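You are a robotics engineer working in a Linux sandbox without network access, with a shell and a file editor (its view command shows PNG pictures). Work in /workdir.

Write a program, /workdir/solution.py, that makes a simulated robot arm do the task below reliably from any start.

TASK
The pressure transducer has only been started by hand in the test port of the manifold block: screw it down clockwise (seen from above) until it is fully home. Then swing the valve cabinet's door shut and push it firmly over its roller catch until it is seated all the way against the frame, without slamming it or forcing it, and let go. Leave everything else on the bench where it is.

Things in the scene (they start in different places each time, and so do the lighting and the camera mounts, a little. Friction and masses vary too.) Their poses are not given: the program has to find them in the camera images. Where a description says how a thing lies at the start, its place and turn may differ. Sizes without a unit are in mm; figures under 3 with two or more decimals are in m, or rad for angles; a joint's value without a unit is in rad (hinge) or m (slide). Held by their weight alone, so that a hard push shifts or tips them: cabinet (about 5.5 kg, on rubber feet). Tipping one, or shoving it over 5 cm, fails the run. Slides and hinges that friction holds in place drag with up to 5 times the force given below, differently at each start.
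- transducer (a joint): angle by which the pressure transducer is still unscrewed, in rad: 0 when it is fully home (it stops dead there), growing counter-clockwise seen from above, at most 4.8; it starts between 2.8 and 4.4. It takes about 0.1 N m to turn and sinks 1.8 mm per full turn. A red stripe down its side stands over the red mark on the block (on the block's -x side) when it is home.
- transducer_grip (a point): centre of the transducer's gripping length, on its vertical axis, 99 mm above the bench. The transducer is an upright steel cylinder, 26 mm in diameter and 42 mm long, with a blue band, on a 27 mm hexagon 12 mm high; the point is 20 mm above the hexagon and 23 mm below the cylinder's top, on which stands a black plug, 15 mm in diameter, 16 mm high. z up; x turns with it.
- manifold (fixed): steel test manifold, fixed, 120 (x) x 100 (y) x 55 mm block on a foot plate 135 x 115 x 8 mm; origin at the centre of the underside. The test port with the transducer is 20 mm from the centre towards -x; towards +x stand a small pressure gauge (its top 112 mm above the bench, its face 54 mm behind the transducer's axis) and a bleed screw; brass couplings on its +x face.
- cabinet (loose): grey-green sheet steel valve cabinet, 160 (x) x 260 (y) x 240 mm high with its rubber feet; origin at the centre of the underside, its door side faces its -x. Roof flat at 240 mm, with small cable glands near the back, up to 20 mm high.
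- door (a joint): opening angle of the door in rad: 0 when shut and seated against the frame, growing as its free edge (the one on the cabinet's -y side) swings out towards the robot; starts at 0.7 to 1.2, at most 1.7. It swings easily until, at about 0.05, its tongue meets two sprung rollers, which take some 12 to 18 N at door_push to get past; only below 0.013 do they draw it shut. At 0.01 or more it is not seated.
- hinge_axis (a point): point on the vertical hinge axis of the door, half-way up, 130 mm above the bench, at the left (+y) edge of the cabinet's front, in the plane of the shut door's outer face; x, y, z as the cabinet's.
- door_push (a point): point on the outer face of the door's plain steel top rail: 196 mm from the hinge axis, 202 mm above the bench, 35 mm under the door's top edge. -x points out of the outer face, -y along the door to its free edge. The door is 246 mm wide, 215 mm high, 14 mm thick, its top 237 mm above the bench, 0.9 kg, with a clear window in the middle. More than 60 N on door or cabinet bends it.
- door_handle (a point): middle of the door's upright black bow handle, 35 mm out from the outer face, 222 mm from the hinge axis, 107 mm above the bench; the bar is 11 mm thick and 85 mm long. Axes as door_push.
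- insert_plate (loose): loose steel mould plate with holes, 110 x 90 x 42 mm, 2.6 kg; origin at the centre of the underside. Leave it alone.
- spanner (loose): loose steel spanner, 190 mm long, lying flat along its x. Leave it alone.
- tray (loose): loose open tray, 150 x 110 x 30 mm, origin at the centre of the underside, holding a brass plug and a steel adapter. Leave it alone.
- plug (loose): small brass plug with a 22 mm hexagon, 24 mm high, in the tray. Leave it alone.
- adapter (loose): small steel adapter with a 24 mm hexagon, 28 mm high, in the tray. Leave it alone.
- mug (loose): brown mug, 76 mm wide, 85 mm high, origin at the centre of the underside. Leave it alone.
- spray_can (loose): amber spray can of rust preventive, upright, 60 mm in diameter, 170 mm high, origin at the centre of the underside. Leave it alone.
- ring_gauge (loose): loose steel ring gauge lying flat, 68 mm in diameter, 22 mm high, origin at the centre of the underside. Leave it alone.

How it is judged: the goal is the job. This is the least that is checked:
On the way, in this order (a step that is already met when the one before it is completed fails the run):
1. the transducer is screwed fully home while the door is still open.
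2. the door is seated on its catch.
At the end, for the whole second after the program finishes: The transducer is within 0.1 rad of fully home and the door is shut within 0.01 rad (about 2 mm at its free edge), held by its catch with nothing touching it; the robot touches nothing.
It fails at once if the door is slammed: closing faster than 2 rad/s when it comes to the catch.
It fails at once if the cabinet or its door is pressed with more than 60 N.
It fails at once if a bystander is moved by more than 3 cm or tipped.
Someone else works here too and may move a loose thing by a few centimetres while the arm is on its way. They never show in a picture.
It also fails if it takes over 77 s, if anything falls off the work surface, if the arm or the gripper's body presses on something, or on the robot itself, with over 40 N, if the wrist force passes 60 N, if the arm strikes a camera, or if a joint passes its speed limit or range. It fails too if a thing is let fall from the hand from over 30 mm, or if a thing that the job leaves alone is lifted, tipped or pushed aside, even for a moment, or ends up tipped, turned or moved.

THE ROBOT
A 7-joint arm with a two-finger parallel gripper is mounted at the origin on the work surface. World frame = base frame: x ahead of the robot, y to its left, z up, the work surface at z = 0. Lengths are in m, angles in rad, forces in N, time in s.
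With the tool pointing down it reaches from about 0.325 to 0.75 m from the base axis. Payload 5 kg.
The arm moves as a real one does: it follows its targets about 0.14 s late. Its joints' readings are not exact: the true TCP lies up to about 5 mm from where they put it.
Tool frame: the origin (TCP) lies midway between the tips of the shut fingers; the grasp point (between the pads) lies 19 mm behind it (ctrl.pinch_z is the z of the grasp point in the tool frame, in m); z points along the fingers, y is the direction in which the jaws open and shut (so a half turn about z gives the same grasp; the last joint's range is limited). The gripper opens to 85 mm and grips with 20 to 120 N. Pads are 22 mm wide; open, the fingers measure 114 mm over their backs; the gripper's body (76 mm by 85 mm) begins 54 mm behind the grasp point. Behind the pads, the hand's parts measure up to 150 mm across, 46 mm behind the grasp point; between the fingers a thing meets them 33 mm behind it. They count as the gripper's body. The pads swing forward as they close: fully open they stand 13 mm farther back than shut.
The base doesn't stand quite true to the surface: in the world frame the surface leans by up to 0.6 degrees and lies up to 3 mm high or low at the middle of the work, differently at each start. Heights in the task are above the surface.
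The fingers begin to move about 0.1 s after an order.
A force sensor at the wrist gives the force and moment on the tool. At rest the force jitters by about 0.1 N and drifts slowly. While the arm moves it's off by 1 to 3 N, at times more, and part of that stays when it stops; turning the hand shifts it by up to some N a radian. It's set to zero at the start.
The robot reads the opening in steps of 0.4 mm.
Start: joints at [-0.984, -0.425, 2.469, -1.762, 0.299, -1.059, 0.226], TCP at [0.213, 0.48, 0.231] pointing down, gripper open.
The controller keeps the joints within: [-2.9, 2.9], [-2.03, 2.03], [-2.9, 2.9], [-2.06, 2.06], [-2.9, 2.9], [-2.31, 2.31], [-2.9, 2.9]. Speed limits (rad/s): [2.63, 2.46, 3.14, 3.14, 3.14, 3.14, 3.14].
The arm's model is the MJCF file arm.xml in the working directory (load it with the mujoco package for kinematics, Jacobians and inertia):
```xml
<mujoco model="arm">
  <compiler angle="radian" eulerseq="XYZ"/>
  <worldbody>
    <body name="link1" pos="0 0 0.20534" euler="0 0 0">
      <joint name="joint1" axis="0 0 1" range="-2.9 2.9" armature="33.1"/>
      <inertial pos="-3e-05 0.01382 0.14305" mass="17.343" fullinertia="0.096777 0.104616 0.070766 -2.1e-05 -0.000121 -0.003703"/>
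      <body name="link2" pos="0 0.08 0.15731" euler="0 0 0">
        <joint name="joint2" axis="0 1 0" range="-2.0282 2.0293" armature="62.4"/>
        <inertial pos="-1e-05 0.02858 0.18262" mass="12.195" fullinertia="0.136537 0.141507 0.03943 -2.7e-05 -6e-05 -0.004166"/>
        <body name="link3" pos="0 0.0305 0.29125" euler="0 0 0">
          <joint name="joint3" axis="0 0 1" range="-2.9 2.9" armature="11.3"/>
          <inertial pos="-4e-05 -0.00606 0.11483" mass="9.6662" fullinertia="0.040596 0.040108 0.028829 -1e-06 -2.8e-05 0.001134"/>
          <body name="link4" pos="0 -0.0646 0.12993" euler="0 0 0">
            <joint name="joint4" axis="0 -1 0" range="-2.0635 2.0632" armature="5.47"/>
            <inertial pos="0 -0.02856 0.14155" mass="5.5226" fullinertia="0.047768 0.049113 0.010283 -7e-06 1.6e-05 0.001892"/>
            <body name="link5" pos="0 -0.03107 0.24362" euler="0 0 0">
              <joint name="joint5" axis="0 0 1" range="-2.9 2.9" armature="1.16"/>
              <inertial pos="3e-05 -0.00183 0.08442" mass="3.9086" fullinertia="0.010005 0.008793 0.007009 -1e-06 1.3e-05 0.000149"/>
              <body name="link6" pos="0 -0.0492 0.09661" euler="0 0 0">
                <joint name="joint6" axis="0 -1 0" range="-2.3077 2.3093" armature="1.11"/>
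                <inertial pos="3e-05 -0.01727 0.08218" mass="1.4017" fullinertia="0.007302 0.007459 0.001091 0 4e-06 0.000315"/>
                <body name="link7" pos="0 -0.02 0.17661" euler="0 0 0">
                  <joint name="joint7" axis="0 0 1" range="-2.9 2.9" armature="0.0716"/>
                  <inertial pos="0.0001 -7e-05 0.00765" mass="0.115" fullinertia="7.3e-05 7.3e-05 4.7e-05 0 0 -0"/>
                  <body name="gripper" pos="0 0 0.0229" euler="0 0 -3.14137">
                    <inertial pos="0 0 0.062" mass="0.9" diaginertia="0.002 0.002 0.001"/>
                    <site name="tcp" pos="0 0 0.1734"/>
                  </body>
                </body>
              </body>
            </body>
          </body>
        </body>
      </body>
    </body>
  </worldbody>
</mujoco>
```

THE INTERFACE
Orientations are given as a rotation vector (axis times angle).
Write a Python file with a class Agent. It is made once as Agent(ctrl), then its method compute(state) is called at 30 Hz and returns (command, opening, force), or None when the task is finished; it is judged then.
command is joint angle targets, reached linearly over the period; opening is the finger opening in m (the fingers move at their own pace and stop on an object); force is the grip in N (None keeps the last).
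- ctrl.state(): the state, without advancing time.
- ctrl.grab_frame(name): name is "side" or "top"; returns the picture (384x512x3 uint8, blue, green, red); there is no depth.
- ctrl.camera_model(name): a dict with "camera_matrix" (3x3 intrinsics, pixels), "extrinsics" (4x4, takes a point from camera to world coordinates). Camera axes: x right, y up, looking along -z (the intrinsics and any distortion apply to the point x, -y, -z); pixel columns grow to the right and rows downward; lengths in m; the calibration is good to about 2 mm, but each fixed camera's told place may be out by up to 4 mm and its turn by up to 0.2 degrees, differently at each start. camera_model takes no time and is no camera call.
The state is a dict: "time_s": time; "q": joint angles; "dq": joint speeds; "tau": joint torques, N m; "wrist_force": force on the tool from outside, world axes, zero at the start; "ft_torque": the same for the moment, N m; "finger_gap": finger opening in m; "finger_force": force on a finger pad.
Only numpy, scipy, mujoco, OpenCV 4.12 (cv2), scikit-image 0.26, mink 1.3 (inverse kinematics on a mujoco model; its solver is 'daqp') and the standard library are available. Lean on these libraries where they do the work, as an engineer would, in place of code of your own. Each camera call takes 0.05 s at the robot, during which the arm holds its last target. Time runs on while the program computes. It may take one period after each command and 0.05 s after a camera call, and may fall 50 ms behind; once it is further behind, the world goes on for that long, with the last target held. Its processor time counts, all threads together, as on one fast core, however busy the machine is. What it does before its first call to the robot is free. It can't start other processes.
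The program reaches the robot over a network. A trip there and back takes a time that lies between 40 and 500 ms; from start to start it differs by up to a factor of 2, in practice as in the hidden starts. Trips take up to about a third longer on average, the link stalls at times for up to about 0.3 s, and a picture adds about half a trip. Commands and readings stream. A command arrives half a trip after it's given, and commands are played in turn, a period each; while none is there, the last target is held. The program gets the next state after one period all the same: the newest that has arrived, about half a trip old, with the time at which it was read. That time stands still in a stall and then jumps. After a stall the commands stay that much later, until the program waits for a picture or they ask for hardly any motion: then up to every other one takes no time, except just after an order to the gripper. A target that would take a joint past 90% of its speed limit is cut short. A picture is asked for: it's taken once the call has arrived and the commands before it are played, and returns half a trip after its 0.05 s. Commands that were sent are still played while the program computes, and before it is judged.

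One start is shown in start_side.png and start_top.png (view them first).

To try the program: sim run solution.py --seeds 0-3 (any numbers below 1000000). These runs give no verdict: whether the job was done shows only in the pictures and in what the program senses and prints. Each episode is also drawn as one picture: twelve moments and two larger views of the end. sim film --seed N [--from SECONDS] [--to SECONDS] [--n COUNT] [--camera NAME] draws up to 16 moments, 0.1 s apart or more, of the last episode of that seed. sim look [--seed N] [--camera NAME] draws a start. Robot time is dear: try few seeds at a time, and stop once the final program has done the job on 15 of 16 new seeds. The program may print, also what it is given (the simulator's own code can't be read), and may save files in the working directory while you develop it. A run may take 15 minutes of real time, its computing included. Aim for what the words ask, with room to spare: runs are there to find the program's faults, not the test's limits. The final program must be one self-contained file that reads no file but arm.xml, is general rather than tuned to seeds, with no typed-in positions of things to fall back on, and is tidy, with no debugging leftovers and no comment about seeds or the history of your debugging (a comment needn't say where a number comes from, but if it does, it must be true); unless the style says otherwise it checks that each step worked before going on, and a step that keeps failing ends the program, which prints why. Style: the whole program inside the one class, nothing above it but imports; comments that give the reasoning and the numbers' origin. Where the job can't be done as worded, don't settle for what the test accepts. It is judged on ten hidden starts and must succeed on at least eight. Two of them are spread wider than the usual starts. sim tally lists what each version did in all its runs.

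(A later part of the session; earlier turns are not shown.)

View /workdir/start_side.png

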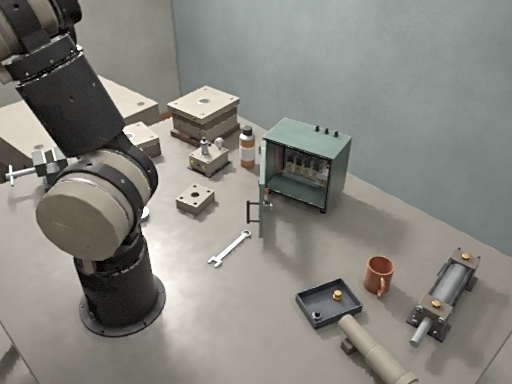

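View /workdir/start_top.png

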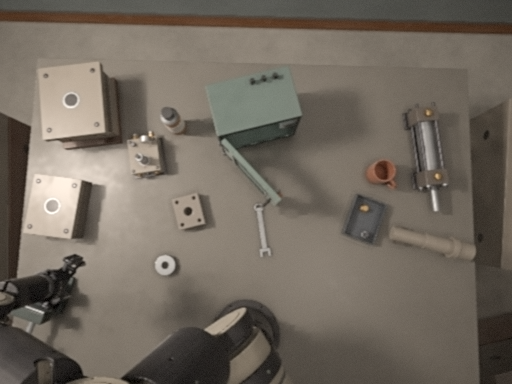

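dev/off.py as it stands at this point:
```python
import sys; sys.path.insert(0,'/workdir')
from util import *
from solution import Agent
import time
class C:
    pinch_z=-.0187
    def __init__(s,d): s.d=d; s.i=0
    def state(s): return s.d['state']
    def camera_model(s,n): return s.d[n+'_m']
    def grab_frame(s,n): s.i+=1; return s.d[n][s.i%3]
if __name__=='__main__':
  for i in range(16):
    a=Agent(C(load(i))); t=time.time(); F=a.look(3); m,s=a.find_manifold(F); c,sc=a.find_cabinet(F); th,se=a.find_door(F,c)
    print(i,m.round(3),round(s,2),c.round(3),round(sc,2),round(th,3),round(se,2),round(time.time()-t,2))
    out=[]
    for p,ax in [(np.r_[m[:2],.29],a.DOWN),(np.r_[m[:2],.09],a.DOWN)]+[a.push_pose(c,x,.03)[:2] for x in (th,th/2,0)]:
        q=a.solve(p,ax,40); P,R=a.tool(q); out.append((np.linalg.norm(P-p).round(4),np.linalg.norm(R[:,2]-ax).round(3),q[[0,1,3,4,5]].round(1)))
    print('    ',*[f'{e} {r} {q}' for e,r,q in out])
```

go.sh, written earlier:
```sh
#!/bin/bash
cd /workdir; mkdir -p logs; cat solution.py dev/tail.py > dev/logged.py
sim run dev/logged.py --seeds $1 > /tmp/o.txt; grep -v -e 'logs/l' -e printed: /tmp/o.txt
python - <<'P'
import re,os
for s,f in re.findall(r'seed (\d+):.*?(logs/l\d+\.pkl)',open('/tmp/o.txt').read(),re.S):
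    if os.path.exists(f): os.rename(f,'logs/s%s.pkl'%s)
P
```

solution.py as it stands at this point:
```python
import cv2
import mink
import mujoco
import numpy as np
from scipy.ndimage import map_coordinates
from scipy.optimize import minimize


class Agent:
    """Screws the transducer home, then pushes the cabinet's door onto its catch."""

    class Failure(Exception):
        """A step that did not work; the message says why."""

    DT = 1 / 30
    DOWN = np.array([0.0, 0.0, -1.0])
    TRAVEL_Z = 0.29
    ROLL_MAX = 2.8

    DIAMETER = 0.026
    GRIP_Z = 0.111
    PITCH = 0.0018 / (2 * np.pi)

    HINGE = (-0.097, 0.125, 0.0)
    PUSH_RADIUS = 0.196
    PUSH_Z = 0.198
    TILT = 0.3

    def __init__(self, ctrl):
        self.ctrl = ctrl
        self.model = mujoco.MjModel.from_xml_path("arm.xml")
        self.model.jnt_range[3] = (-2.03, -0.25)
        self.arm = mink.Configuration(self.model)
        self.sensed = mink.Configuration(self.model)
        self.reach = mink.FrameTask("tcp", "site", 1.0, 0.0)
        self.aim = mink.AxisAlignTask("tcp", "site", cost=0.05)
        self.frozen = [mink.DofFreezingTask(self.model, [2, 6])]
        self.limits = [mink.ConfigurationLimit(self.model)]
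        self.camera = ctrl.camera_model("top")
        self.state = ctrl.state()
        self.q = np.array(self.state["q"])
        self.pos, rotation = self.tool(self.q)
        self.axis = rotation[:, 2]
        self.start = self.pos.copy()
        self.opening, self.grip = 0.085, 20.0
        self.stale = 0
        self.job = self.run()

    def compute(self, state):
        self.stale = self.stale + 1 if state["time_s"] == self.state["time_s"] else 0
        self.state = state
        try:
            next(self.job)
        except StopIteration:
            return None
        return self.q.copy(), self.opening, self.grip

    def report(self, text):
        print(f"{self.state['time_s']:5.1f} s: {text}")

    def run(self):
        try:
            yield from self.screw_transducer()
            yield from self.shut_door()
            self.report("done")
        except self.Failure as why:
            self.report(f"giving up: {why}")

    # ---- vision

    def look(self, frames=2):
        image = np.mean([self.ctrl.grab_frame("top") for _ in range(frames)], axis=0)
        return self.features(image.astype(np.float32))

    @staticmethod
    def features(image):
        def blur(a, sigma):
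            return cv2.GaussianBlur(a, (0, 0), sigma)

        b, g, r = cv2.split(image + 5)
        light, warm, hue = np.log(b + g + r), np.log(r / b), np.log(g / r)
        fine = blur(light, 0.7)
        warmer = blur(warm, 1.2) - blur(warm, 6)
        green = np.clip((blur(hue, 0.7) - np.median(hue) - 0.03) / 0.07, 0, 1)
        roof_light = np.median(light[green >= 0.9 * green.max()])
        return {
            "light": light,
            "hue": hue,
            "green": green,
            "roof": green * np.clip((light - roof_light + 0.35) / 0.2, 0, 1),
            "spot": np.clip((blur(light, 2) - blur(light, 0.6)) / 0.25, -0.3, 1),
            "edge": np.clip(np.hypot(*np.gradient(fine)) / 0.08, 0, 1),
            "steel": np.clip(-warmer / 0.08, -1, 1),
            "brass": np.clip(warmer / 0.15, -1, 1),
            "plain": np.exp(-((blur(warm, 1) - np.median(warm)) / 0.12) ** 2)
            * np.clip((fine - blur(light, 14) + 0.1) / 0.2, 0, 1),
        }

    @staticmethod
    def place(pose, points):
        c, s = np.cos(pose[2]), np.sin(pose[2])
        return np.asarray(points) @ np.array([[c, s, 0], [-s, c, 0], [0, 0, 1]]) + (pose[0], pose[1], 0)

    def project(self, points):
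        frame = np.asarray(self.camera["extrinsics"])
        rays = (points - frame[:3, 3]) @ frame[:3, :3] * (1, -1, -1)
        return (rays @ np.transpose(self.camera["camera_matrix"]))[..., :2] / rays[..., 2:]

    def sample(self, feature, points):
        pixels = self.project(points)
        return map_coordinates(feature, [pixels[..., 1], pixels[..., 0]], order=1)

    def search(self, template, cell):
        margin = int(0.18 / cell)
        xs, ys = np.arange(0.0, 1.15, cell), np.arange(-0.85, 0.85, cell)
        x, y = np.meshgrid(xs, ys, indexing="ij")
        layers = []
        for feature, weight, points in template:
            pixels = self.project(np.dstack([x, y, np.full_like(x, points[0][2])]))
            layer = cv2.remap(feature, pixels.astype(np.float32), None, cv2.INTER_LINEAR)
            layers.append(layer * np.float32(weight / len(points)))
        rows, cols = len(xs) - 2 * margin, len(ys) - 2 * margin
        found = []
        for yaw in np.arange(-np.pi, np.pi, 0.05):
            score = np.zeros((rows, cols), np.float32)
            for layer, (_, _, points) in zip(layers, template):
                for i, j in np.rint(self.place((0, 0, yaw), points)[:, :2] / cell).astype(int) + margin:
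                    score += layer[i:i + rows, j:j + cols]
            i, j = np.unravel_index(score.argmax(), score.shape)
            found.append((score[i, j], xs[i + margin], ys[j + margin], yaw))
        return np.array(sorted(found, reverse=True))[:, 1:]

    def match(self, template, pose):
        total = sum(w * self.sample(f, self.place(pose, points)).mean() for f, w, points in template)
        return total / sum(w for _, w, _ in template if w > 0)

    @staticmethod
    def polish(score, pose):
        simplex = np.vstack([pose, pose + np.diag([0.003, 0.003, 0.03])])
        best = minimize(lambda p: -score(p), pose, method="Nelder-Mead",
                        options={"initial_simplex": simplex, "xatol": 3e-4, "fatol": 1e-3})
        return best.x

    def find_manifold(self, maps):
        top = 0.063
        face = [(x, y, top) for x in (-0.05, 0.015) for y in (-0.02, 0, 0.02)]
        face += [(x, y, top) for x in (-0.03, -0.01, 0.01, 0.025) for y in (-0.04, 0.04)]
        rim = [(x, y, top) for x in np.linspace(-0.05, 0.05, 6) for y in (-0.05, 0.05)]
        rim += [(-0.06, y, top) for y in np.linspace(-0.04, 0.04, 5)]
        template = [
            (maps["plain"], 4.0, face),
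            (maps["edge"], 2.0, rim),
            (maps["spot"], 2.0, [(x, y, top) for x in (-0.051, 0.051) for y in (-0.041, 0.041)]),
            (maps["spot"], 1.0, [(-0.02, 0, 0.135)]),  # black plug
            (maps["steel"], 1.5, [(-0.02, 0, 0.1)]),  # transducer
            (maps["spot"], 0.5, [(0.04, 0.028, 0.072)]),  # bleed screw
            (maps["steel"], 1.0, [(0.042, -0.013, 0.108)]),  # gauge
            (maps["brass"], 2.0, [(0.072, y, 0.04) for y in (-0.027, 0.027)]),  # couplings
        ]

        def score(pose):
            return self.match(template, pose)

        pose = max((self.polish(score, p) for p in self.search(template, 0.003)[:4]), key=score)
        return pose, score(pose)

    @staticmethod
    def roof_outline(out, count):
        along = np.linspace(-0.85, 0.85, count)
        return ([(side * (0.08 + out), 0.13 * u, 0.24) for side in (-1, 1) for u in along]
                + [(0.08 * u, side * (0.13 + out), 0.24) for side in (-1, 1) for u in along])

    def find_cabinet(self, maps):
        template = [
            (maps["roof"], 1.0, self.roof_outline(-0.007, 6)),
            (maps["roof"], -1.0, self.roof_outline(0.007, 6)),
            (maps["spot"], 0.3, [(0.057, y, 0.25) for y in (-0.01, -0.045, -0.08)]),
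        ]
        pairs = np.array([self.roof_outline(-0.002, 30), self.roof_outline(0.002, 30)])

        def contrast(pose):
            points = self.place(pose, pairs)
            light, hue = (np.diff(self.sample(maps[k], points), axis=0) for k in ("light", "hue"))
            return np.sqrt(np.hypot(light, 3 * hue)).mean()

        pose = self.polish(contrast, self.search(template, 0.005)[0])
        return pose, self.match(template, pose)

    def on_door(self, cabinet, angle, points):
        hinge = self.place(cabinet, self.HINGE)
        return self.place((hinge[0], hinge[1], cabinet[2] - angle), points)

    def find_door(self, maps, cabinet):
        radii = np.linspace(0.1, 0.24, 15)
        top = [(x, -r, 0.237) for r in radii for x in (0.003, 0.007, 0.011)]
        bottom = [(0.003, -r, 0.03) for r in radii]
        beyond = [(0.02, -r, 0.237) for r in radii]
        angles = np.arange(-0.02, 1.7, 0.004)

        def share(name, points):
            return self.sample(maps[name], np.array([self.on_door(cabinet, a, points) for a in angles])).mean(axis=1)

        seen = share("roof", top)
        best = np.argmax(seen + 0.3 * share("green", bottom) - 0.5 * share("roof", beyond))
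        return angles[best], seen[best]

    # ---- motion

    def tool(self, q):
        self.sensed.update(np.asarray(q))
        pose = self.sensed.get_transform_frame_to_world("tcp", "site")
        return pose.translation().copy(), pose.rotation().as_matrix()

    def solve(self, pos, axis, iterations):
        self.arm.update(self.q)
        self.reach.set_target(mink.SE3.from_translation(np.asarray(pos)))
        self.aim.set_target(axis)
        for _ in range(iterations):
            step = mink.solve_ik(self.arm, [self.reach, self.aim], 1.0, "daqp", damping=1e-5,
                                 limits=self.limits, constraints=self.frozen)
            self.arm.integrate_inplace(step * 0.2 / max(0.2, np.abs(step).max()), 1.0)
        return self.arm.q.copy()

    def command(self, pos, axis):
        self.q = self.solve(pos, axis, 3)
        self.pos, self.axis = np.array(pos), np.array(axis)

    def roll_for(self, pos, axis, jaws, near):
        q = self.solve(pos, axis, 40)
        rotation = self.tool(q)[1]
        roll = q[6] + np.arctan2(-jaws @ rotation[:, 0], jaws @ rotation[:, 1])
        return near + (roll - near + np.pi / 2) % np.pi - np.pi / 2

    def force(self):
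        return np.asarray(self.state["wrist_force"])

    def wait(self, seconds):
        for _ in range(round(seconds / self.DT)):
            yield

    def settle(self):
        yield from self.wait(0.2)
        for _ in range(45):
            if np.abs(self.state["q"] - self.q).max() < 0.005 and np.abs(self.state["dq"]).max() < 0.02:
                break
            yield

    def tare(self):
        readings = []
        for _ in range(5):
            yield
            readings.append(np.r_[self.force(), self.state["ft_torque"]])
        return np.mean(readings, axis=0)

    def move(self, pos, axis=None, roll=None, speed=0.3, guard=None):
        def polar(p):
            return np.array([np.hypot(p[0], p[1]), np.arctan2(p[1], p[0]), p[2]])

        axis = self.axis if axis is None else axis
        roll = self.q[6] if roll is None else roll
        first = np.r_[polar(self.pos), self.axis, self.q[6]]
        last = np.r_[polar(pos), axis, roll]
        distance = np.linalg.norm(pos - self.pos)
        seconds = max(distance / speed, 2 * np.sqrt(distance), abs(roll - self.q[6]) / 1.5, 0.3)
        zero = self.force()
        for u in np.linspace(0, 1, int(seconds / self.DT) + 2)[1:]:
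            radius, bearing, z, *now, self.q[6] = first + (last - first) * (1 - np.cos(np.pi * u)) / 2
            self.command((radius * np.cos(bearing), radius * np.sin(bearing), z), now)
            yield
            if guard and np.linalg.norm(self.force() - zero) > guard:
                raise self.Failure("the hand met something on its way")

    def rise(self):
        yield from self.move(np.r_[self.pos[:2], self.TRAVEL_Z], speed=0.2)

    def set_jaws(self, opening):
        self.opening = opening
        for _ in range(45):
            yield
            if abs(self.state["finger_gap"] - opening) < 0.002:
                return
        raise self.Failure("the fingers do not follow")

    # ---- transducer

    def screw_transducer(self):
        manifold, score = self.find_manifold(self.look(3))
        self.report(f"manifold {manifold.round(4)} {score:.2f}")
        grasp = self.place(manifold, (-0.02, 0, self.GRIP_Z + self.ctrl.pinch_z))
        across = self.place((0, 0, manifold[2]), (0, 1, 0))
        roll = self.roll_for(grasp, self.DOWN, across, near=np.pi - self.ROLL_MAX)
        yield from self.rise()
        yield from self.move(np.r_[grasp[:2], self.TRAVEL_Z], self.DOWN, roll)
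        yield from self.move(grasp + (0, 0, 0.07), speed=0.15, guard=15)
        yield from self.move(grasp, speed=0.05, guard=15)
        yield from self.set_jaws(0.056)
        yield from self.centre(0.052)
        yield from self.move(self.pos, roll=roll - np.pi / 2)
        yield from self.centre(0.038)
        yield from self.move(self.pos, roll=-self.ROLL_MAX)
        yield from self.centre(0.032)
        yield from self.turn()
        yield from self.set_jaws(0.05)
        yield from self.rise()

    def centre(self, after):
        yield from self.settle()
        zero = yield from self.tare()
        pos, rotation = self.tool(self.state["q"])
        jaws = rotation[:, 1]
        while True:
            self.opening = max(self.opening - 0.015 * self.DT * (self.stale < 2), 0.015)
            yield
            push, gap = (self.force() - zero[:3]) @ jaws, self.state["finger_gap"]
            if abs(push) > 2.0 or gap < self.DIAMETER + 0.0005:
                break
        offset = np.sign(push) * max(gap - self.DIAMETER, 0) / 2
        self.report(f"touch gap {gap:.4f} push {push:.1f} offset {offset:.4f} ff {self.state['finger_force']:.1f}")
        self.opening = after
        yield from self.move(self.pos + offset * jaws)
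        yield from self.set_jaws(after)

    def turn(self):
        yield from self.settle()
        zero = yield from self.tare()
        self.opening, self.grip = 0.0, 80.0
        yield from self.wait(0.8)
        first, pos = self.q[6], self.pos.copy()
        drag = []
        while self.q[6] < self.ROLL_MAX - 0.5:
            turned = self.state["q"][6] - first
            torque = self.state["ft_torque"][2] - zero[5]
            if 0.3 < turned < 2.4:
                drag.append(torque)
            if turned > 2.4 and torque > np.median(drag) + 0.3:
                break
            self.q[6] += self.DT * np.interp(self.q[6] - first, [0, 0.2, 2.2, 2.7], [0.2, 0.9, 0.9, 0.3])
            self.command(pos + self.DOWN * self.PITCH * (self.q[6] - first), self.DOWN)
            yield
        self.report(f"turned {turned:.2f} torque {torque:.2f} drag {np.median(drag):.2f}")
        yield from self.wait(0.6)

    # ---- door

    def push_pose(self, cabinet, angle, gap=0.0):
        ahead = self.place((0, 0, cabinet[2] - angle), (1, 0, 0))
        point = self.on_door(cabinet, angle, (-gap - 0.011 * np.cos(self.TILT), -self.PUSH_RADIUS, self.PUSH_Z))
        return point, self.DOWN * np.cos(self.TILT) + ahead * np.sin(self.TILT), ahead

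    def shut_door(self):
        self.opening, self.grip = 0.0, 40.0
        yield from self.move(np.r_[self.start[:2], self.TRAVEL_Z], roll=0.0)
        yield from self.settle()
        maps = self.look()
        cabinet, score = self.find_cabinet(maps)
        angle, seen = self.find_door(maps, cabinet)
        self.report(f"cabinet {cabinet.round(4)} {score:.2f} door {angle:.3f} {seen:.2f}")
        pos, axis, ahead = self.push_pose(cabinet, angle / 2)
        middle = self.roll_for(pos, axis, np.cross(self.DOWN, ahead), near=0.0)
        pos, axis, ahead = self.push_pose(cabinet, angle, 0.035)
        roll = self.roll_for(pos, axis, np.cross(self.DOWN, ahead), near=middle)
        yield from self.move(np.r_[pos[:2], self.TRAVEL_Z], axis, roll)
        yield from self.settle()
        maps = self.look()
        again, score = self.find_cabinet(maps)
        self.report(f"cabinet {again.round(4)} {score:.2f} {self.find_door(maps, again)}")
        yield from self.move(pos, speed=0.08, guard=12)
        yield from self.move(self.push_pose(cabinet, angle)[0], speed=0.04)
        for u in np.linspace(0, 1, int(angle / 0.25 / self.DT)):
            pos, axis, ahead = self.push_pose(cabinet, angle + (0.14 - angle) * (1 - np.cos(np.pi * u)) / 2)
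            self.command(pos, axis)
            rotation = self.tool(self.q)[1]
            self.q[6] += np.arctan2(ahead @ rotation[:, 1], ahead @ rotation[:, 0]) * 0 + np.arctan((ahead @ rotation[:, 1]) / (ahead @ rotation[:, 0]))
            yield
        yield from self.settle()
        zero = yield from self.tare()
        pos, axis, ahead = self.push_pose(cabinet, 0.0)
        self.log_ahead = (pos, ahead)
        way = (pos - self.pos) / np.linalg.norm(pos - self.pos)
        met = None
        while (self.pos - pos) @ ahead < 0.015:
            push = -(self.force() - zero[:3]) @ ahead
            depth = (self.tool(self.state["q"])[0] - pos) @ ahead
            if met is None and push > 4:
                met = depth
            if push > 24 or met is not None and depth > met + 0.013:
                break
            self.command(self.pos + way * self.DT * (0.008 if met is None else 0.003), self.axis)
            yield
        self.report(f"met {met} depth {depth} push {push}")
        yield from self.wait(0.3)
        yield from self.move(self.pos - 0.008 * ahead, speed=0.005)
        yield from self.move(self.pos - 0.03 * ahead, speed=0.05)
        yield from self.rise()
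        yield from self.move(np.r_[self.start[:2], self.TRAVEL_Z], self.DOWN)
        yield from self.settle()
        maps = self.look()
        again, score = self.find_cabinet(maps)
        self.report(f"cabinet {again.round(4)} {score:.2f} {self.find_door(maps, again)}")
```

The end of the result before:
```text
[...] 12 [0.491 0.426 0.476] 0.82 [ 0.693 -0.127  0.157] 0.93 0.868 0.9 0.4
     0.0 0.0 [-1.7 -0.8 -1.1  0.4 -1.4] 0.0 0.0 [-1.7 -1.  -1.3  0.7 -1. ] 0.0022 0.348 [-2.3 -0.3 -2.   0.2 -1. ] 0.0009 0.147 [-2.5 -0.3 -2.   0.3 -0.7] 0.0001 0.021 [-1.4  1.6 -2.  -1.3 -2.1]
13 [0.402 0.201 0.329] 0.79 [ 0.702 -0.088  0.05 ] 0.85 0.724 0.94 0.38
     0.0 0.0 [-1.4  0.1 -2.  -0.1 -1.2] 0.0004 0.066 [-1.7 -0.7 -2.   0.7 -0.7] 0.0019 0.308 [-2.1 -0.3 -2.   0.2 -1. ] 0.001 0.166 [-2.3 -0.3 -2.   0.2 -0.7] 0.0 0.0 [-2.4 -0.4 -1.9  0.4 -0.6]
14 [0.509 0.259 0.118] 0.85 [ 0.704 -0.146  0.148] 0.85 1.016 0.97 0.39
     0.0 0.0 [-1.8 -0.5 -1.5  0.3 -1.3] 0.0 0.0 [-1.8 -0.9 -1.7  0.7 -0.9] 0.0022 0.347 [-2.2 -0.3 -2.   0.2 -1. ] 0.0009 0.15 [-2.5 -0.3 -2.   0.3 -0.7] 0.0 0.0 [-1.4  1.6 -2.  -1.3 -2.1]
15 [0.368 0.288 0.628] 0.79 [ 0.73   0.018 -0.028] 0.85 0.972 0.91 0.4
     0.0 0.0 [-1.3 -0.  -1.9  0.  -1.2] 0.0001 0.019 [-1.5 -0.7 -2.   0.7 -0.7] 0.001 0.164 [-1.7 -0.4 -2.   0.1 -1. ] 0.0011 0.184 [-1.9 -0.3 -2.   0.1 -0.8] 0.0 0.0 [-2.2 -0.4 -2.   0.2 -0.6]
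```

```bash
cd /workdir; cat > dev/k.py <<'E'
from off import *
a=Agent(C(load(0))); q0=a.q.copy()
for q3 in (-1,-.5,0,.5,1.):
  for z in (.09,.2,.29):
    ok=[]
    for r in np.arange(.25,.85,.01):
        a.q=np.array([0,.3,q3,-1.6,0,-1.2,0]); q=a.solve((r,0,z),a.DOWN,60); P,R=a.tool(q)
        if np.linalg.norm(P-(r,0,z))<1e-3 and np.linalg.norm(R[:,2]-a.DOWN)<.005: ok.append((r,q))
    print(q3,z,round(ok[0][0],2),round(ok[-1][0],2),ok[0][1].round(2),ok[-1][1].round(2))
for tgt in [(.25,.45,.29),(.35,.4,.29),(.4,.1,.29),(.62,.33,.29)]:
    a.q=np.array([.5,.3,0,-1.6,0,-1.2,0]); q=a.solve(tgt,a.DOWN,60); print(q.round(2))
    for u in np.linspace(0,1,9):
        P,R=a.tool(q0+(q-q0)*u); print('   ',P.round(3),R[:,2].round(2),a.sensed.data.xpos[4].round(2))
E
python dev/k.py
```

```text
-1 0.09 0.28 0.73 [ 0.77  0.91 -1.   -2.02  1.07 -0.86  0.  ] [ 0.12  1.47 -1.   -0.29  1.   -1.51  0.  ]
-1 0.2 0.26 0.71 [ 1.03  0.46 -1.   -2.01  0.48 -0.93 -0.  ] [ 0.12  1.33 -1.   -0.26  0.96 -1.66  0.  ]
-1 0.29 0.25 0.68 [ 1.4   0.03 -1.   -1.93  0.03 -1.2   0.  ] [ 0.12  1.21 -1.   -0.25  0.94 -1.79  0.  ]
-0.5 0.09 0.33 0.74 [ 0.53  0.59 -0.5  -2.03  0.47 -0.63  0.  ] [ 0.11  1.4  -0.5  -0.26  0.49 -1.52  0.  ]
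-0.5 0.2 0.3 0.71 [ 0.63  0.24 -0.5  -2.03  0.14 -0.91 -0.  ] [ 0.13  1.22 -0.5  -0.33  0.47 -1.63  0.  ]
-0.5 0.29 0.25 0.68 [ 0.82 -0.08 -0.5  -1.99 -0.04 -1.22  0.  ] [ 0.13  1.1  -0.5  -0.3   0.45 -1.77 -0.  ]
0 0.09 0.4 0.75 [ 0.14  0.48 -0.   -2.03  0.   -0.64  0.  ] [ 0.07  1.32  0.   -0.27 -0.   -1.56  0.  ]
0 0.2 0.36 0.72 [ 0.15  0.2   0.   -2.01 -0.   -0.93  0.  ] [ 0.08  1.12  0.   -0.38 -0.   -1.65 -0.  ]
0 0.29 0.28 0.69 [ 0.19 -0.1   0.   -2.03  0.   -1.22 -0.  ] [ 0.08  1.01  0.   -0.34 -0.   -1.79  0.  ]
0.5 0.09 0.47 0.76 [-0.26  0.48  0.5  -2.01 -0.34 -0.74 -0.  ] [-0.02  1.24  0.5  -0.36 -0.47 -1.59 -0.  ]
0.5 0.2 0.41 0.74 [-0.28  0.18  0.5  -2.03 -0.11 -0.96 -0.  ] [ 0.    1.13  0.5  -0.25 -0.46 -1.78 -0.  ]
0.5 0.29 0.34 0.7 [-0.34 -0.09  0.5  -2.02  0.05 -1.2   0.  ] [-0.05  0.91  0.5  -0.47 -0.4  -1.8  -0.  ]
1.0 0.09 0.52 0.77 [-0.62  0.57  1.   -2.01 -0.62 -0.9  -0.  ] [-0.2   1.19  1.   -0.56 -0.9  -1.62  0.  ]
1.0 0.2 0.46 0.75 [-0.67  0.22  1.   -2.03 -0.22 -1.   -0.  ] [-0.17  1.06  1.   -0.47 -0.85 -1.8  -0.  ]
1.0 0.29 0.38 0.72 [-0.81 -0.13  1.   -2.03  0.12 -1.19 -0.  ] [-0.13  0.97  1.   -0.37 -0.84 -1.95 -0.  ]
[ 1.17  0.44  0.   -1.36  0.   -1.33 -0.  ]
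    [0.212 0.48  0.231] [-0. -0. -1.] [0.06 0.2  0.76]
    [0.21  0.526 0.317] [ 0.04  0.16 -0.99] [0.04 0.16 0.78]
    [0.206 0.548 0.386] [ 0.03  0.29 -0.96] [0.03 0.13 0.79]
    [0.208 0.553 0.425] [-0.    0.37 -0.93] [0.04 0.1  0.79]
    [0.215 0.548 0.431] [-0.05  0.39 -0.92] [0.06 0.09 0.78]
    [0.224 0.537 0.407] [-0.1   0.36 -0.93] [0.07 0.1  0.77]
    [0.231 0.517 0.364] [-0.11  0.28 -0.95] [0.07 0.12 0.76]
    [0.238 0.487 0.319] [-0.09  0.15 -0.98] [0.06 0.15 0.75]
    [0.25 0.45 0.29] [ 0.  0. -1.] [0.03 0.18 0.74]
[ 0.95  0.48 -0.   -1.3   0.   -1.36  0.  ]
    [0.212 0.48  0.231] [-0. -0. -1.] [0.06 0.2  0.76]
    [0.223 0.523 0.32 ] [ 0.04  0.17 -0.98] [0.04 0.16 0.78]
    [0.235 0.541 0.392] [ 0.04  0.3  -0.95] [0.04 0.12 0.79]
    [0.253 0.54  0.434] [ 0.01  0.39 -0.92] [0.06 0.1  0.79]
    [0.277 0.529 0.44 ] [-0.02  0.42 -0.91] [0.07 0.09 0.78]
    [0.3   0.51  0.413] [-0.06  0.39 -0.92] [0.09 0.09 0.77]
    [0.319 0.482 0.368] [-0.08  0.3  -0.95] [0.1  0.12 0.76]
    [0.334 0.445 0.32 ] [-0.06  0.17 -0.98] [0.1  0.15 0.75]
    [0.35 0.4  0.29] [-0. -0. -1.] [0.08 0.19 0.74]
[ 0.38  0.21 -0.   -1.7   0.   -1.24  0.  ]
    [0.212 0.48  0.231] [-0. -0. -1.] [0.06 0.2  0.76]
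    [0.263 0.485 0.298] [ 0.08  0.11 -0.99] [0.04 0.17 0.78]
    [0.308 0.468 0.351] [ 0.12  0.19 -0.97] [0.04 0.13 0.79]
    [0.347 0.434 0.383] [ 0.15  0.24 -0.96] [0.04 0.1  0.79]
    [0.381 0.385 0.391] [ 0.15  0.26 -0.95] [0.04 0.08 0.79]
    [0.405 0.326 0.376] [ 0.13  0.25 -0.96] [0.05 0.07 0.79]
    [0.416 0.258 0.347] [ 0.1   0.2  -0.98] [0.06 0.06 0.78]
    [0.414 0.182 0.315] [ 0.05  0.11 -0.99] [0.06 0.06 0.78]
    [0.4  0.1  0.29] [ 0.  0. -1.] [0.06 0.07 0.77]
[ 0.57  1.05 -0.   -0.25 -0.   -1.82  0.  ]
    [0.212 0.48  0.231] [-0. -0. -1.] [0.06 0.2  0.76]
    [0.241 0.551 0.383] [ 0.01  0.28 -0.96] [0.07 0.14 0.78]
    [0.296 0.561 0.511] [-0.01  0.5  -0.87] [0.1  0.08 0.79]
    [0.378 0.532 0.579] [-0.03  0.62 -0.78] [0.15 0.05 0.77]
    [0.471 0.487 0.573] [-0.03  0.67 -0.74] [0.2  0.05 0.74]
    [0.55  0.441 0.508] [-0.03  0.63 -0.78] [0.25 0.07 0.71]
    [0.599 0.396 0.415] [-0.04  0.51 -0.86] [0.28 0.11 0.67]
    [0.619 0.355 0.333] [-0.03  0.29 -0.96] [0.29 0.17 0.62]
    [0.62 0.33 0.29] [ 0.02  0.01 -1.  ] [0.28 0.24 0.57]
```

```bash
cd /workdir; python - <<'E'
s=open('solution.py').read()
s=s.replace('''    def rise(self):''','''    def unfold(self, pos, jaws):
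        first = self.q
        self.q = np.array([np.arctan2(pos[1], pos[0]), 0.5, -0.5, -1.5, 0.0, -1.2, 0.0])
        last = self.solve(pos, self.DOWN, 40)
        last[6] = self.roll_for(pos, self.DOWN, jaws, near=np.pi - self.ROLL_MAX)
        for u in np.linspace(0, 1, int(3.0 / self.DT)):
            self.q = first + (last - first) * (1 - np.cos(np.pi * u)) / 2
            yield
        self.pos, self.axis = pos, self.DOWN

    def rise(self):''')
s=s.replace('''        roll = self.roll_for(grasp, self.DOWN, across, near=np.pi - self.ROLL_MAX)
        yield from self.rise()
        yield from self.move(np.r_[grasp[:2], self.TRAVEL_Z], self.DOWN, roll)
''','''        yield from self.unfold(np.r_[grasp[:2], self.TRAVEL_Z], across)
        roll = self.roll_for(grasp, self.DOWN, across, near=self.q[6])
''')
s=s.replace("grasp + (0, 0, 0.07), speed","grasp + (0, 0, 0.07), roll=roll, speed")
s=s.replace("np.arctan2(ahead @ rotation[:, 1], ahead @ rotation[:, 0]) * 0 + ","")
open('solution.py','w').write(s)
E
python dev/off.py | grep '^ ' | cut -c1-200; dev/go.sh 0; ls pics
```

```text
     0.0 0.0 [-2.  -0.8 -1.   0.5 -1.5] 0.0 0.0 [-2.  -1.  -1.3  0.7 -1.1] 0.0003 0.05 [-1.7 -0.4 -2.   0.  -1. ] 0.001 0.166 [-2.  -0.4 -2.   0.  -0.9] 0.0 0.0 [-2.3 -0.4 -2.   0.2 -0.6]
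     0.0 0.0 [-2.1 -0.9 -0.9  0.5 -1.5] 0.0 0.0 [-2.  -1.1 -1.2  0.7 -1.1] 0.0074 0.355 [-2.3 -0.3 -2.   0.1 -1. ] 0.0009 0.148 [-2.5 -0.3 -2.   0.3 -0.7] 0.0002 0.032 [-1.5  1.5 -2.  -1.2 -2.1]
     0.0 0.0 [-2.1 -1.  -0.6  0.6 -1.6] 0.0 0.0 [-2.  -1.2 -1.   0.7 -1.2] 0.0012 0.198 [-2.1 -0.4 -2.   0.1 -1. ] 0.0011 0.194 [-2.4 -0.3 -2.   0.1 -0.8] 0.0 0.0 [-2.6 -0.4 -2.   0.3 -0.6]
     0.0 0.0 [-1.8 -0.4 -1.6  0.3 -1.2] 0.0 0.0 [-1.9 -0.8 -1.8  0.7 -0.8] 0.0127 0.351 [-2.7 -0.2 -2.   0.3 -0.9] 0.0009 0.146 [-2.7 -0.3 -2.   0.4 -0.7] 0.0 0.0 [-2.8 -0.5 -1.9  0.6 -0.7]
     0.0 0.0 [-1.5 -0.2 -1.8  0.1 -1.2] 0.0 0.0 [-1.6 -0.7 -2.   0.7 -0.7] 0.0011 0.171 [-1.9 -0.4 -2.   0.1 -1. ] 0.0012 0.203 [-2.2 -0.3 -2.   0.1 -0.9] 0.0 0.003 [-2.4 -0.4 -2.   0.2 -0.5]
     0.0 0.0 [-2.1 -0.4 -1.5  0.3 -1.3] 0.0 0.0 [-2.1 -0.8 -1.7  0.7 -0.8] 0.0012 0.207 [-2.4 -0.3 -2.   0.2 -0.8] 0.0 0.003 [-2.5 -0.3 -2.   0.3 -0.6] 0.0 0.0 [-1.3  1.6 -1.9 -1.4 -2.1]
     0.0 0.0 [-1.9 -0.5 -1.4  0.3 -1.3] 0.0 0.0 [-1.9 -0.9 -1.6  0.7 -0.9] 0.002 0.321 [-2.2 -0.4 -2.   0.1 -1. ] 0.0007 0.121 [-2.5 -0.3 -2.   0.2 -0.7] 0.0 0.0 [-2.8 -0.6 -1.6  0.7 -0.8]
     0.0 0.0 [-1.8 -0.8 -1.   0.5 -1.5] 0.0 0.0 [-1.8 -1.  -1.3  0.7 -1.1] 0.0003 0.052 [-2.  -0.4 -2.   0.  -0.9] 0.0007 0.117 [-2.2 -0.4 -2.   0.  -0.8] 0.0001 0.011 [-2.4 -0.4 -2.   0.1 -0.6]
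     0.0 0.0 [-1.7 -0.2 -1.8  0.2 -1.2] 0.0 0.0 [-1.8 -0.7 -1.9  0.7 -0.7] 0.0123 0.41 [-2.2 -0.2 -2.   0.3 -1. ] 0.0008 0.138 [-2.4 -0.3 -2.   0.3 -0.7] 0.0 0.0 [-2.6 -0.6 -1.6  0.7 -0.8]
     0.0 0.0 [-1.8 -0.6 -1.4  0.3 -1.3] 0.0 0.0 [-1.8 -0.9 -1.6  0.7 -0.9] 0.0017 0.279 [-2.1 -0.4 -2.   0.1 -1. ] 0.0008 0.136 [-2.3 -0.3 -2.   0.2 -0.7] 0.0 0.0 [-1.2  1.6 -2.  -1.4 -2.2]
     0.0 0.0 [-1.9 -0.6 -1.3  0.4 -1.4] 0.0 0.0 [-1.9 -0.9 -1.5  0.7 -0.9] 0.0016 0.255 [-2.1 -0.4 -2.   0.1 -1. ] 0.001 0.165 [-2.3 -0.3 -2.   0.1 -0.8] 0.0002 0.04 [-1.3  1.6 -2.  -1.3 -2.2]
     0.0 0.002 [-1.5  0.2 -2.  -0.1 -1.3] 0.0006 0.095 [-1.9 -0.7 -2.   0.7 -0.8] 0.0014 0.224 [-1.8 -0.4 -2.   0.1 -1. ] 0.0013 0.218 [-2.  -0.3 -2.   0.1 -0.9] 0.0005 0.078 [-2.2 -0.3 -2.   0.2 -0.6
     0.0 0.0 [-1.7 -0.8 -1.1  0.4 -1.4] 0.0 0.0 [-1.7 -1.  -1.3  0.7 -1. ] 0.0022 0.348 [-2.3 -0.3 -2.   0.2 -1. ] 0.0009 0.147 [-2.5 -0.3 -2.   0.3 -0.7] 0.0001 0.021 [-1.4  1.6 -2.  -1.3 -2.1]
     0.0 0.0 [-1.4  0.1 -2.  -0.1 -1.2] 0.0004 0.066 [-1.7 -0.7 -2.   0.7 -0.7] 0.0019 0.308 [-2.1 -0.3 -2.   0.2 -1. ] 0.001 0.166 [-2.3 -0.3 -2.   0.2 -0.7] 0.0 0.0 [-2.4 -0.4 -1.9  0.4 -0.6]
     0.0 0.0 [-1.8 -0.5 -1.5  0.3 -1.3] 0.0 0.0 [-1.8 -0.9 -1.7  0.7 -0.9] 0.0022 0.347 [-2.2 -0.3 -2.   0.2 -1. ] 0.0009 0.15 [-2.5 -0.3 -2.   0.3 -0.7] 0.0 0.0 [-1.4  1.6 -2.  -1.3 -2.1]
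     0.0 0.0 [-1.3 -0.  -1.9  0.  -1.2] 0.0001 0.019 [-1.5 -0.7 -2.   0.7 -0.7] 0.001 0.164 [-1.7 -0.4 -2.   0.1 -1. ] 0.0011 0.184 [-1.9 -0.3 -2.   0.1 -0.8] 0.0 0.0 [-2.2 -0.4 -2.   0.2 -0.6]
seed 0: ran (52.15 s, 0.44 s of it while the program computed)
  peaks (forces smoothed over 0.04 s; joint_speed as a share of its limit): {'wrist_N': 40.81, 'joint_speed': 0.71}
      0.0 s: manifold [0.5994 0.2922 0.0699] 0.88
      8.4 s: touch gap 0.0315 push 3.9 offset 0.0028 ff 1.9
     12.1 s: touch gap 0.0289 push -2.0 offset -0.0014 ff 1.1
     14.9 s: touch gap 0.0262 push -1.2 offset -0.0001 ff 0.6
     24.8 s: turned 4.00 torque 0.52 drag 0.16
     28.8 s: cabinet [ 0.7293 -0.0916 -0.2521] 0.78 door 1.096 0.92
     31.2 s: cabinet [ 0.7292 -0.0916 -0.253 ] 0.79 (np.float64(1.096), np.float32(0.90503097))
     44.7 s: met -0.008198985506988804 depth 0.002199371956986507 push 24.242983515495492
     50.5 s: cabinet [ 0.7312 -0.0922 -0.2587] 0.62 (np.float64(0.02), np.float32(1.0))
     50.5 s: done
seed 0 drawn, picture: /workdir/pics/film_17_0.png
1 run
a.png
c.png
film_17_0.png
g.png
look_1.png
look_2.png
m_side.png
m_top.png
z_side.png
z_top.png
```

View /workdir/pics/film_17_0.png

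```bash
cd /workdir; cat > dev/pl.py <<'E'
from off import *
def plot(series,w=900,h=260,title=''):
    im=np.full((h,w,3),255,'uint8'); xs=np.concatenate([s[0] for s in series]); ys=np.concatenate([s[1] for s in series])
    x0,x1,y0,y1=xs.min(),xs.max()+1e-9,ys.min(),ys.max()+1e-9
    X=lambda x:50+(x-x0)/(x1-x0)*(w-60); Y=lambda y:h-20-(y-y0)/(y1-y0)*(h-40)
    def ticks(a,b):
        s=10**np.floor(np.log10((b-a)/4)); s*=[k for k in(1,2,5,10) if (b-a)/(s*k)<12][0]; return np.arange(np.ceil(a/s)*s,b,s)
    for t in ticks(x0,x1): cv2.line(im,(int(X(t)),0),(int(X(t)),h-20),(225,)*3); cv2.putText(im,'%g'%round(t,4),(int(X(t))-10,h-5),0,.4,(0,0,0))
    for t in ticks(y0,y1): cv2.line(im,(50,int(Y(t))),(w,int(Y(t))),(225,)*3); cv2.putText(im,'%g'%round(t,4),(2,int(Y(t))+4),0,.4,(0,0,0))
    for (x,y),c in zip(series,[(0,0,220),(0,150,0),(220,0,0),(0,0,0),(200,0,200),(0,160,200)]*3): cv2.polylines(im,[np.c_[X(x),Y(y)].astype('int32')],False,c,1,cv2.LINE_AA)
    cv2.putText(im,title,(60,14),0,.5,(0,0,0)); return im
ag=Agent(C(load(0)))
def get(s):
    d=pickle.load(open('/workdir/logs/s%s.pkl'%s,'rb')); L=d['L']; D={k:np.array([l[k] for l in L]) for k in L[0]}
    D['p']=np.array([ag.tool(q)[0] for q in D['q']]); D['t']=D['time_s']; D['IM']=d['IM']; D['cam']=d['cam']; return D
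if __name__=='__main__':
    D=get(sys.argv[1]); t=D['t']; F=D['wrist_force']; M=D['ft_torque']
    a=np.array(['screw' in p for p in D['ph']])&(t>6); b=np.array(['door' in p for p in D['ph']])
    i=np.where(b)[0][np.linalg.norm(F[b]-F[b][0],axis=1).argmax()]; c=b&(abs(t-t[i]+1.5)<5)
    ah=D['ax'][i]*[1,1,0]; ah/=np.linalg.norm(ah)
    P=[plot([(t[a],F[a,k]) for k in range(3)],title='F'),plot([(t[a],M[a,k]) for k in range(3)],title='M'),
       plot([(t[a],D['finger_gap'][a]*1e3),(t[a],D['op'][a]*1e3),(t[a],D['finger_force'][a])],title='gap,cmd,ff'),plot([(t[a],(D['q']-D['cq'])[a,6])],title='q7 err'),
       plot([(t[b],F[b,k]) for k in range(3)],title='F'),plot([(t[c],-F[c]@ah),(t[c],F[c,2])],title='push, Fz'),
       plot([((D['p'][c]-D['p'][i])@ah*1e3,-F[c]@ah)],title='push vs depth'),plot([(t[c],(D['p'][c]-D['p'][i])@ah*1e3),(t[c],(D['cp'][c]-D['p'][i])@ah*1e3)],title='depth, cmd')]
    cv2.imwrite('/workdir/pics/p.png',np.hstack([np.vstack(P[:4]),np.vstack(P[4:])]))
E
python dev/pl.py 0
```

View /workdir/pics/p.png

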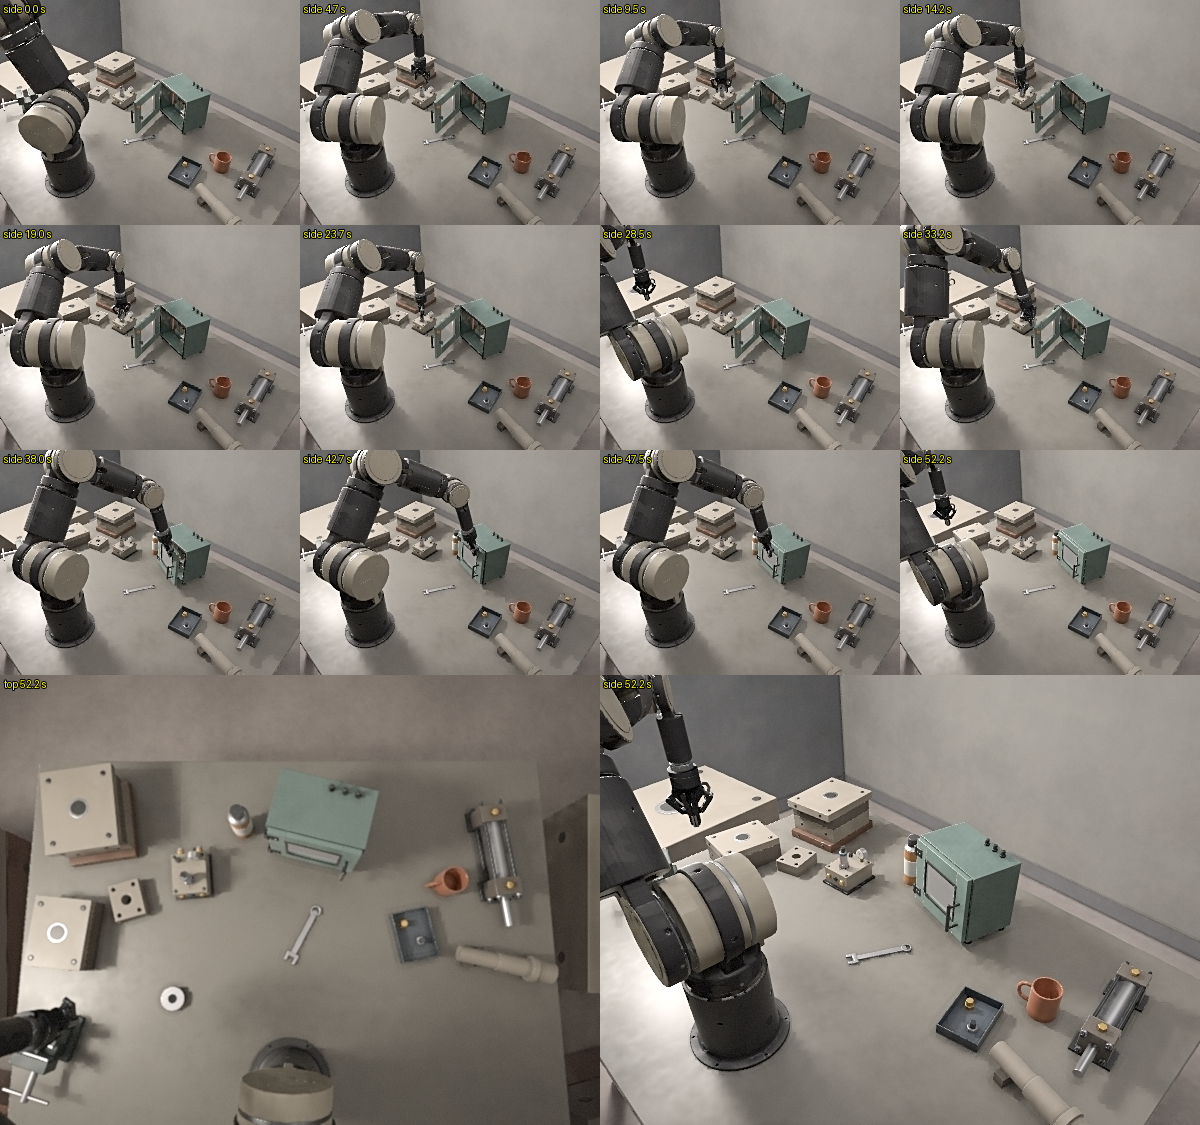

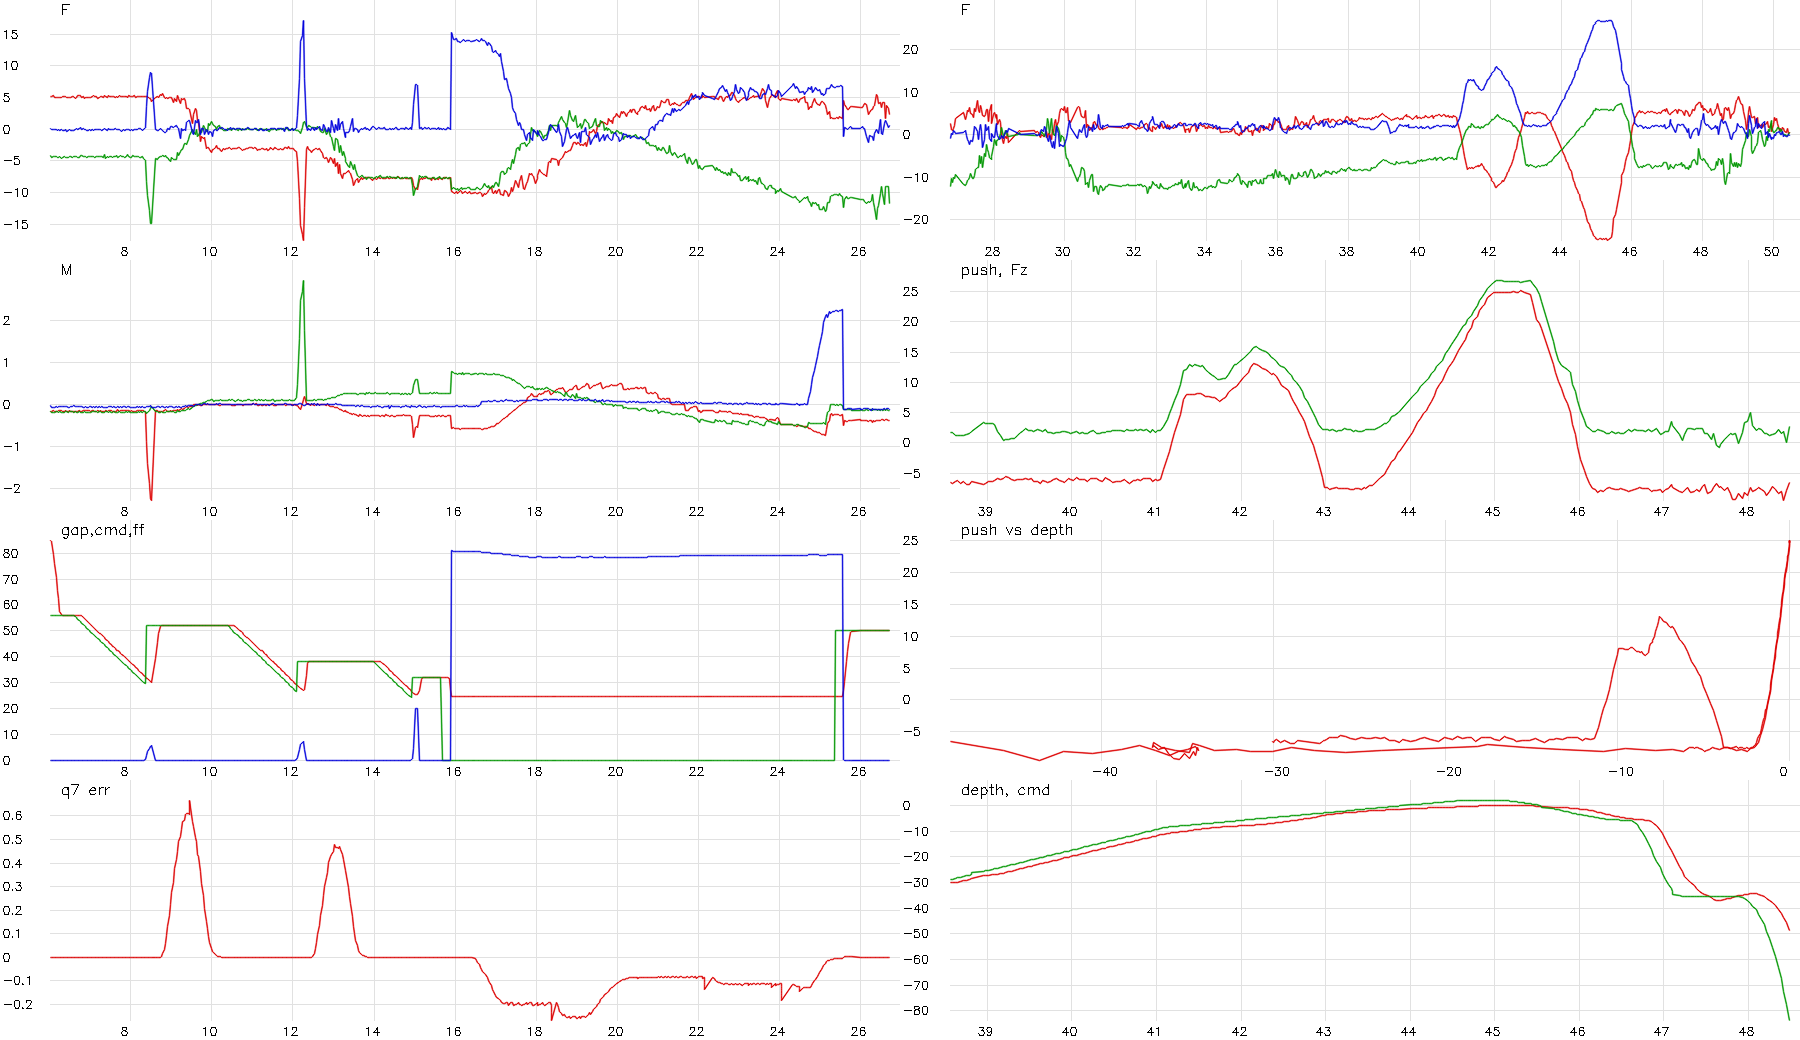

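```bash
cd /workdir; cat > dev/f.py <<'E'
from pl import *
L=[]
for s in sys.argv[1:]:
    D=get(s); ag.camera=D['cam']; c,_=ag.find_cabinet(ag.features(D['IM'][1][1].astype('f')))
    L.append(np.hstack([rect(D['cam'],im,c,c[2],.24,((-.3,.12),(-.2,.2)),.0007) for t,im in D['IM'][-3:]]))
cv2.imwrite('pics/c.png',np.vstack(L))
E
python dev/f.py 0; sim film --seed 0 --from 43 --to 46 --n 4
```

View /workdir/pics/c.png

```text
picture: /workdir/pics/part_0_0.png
```

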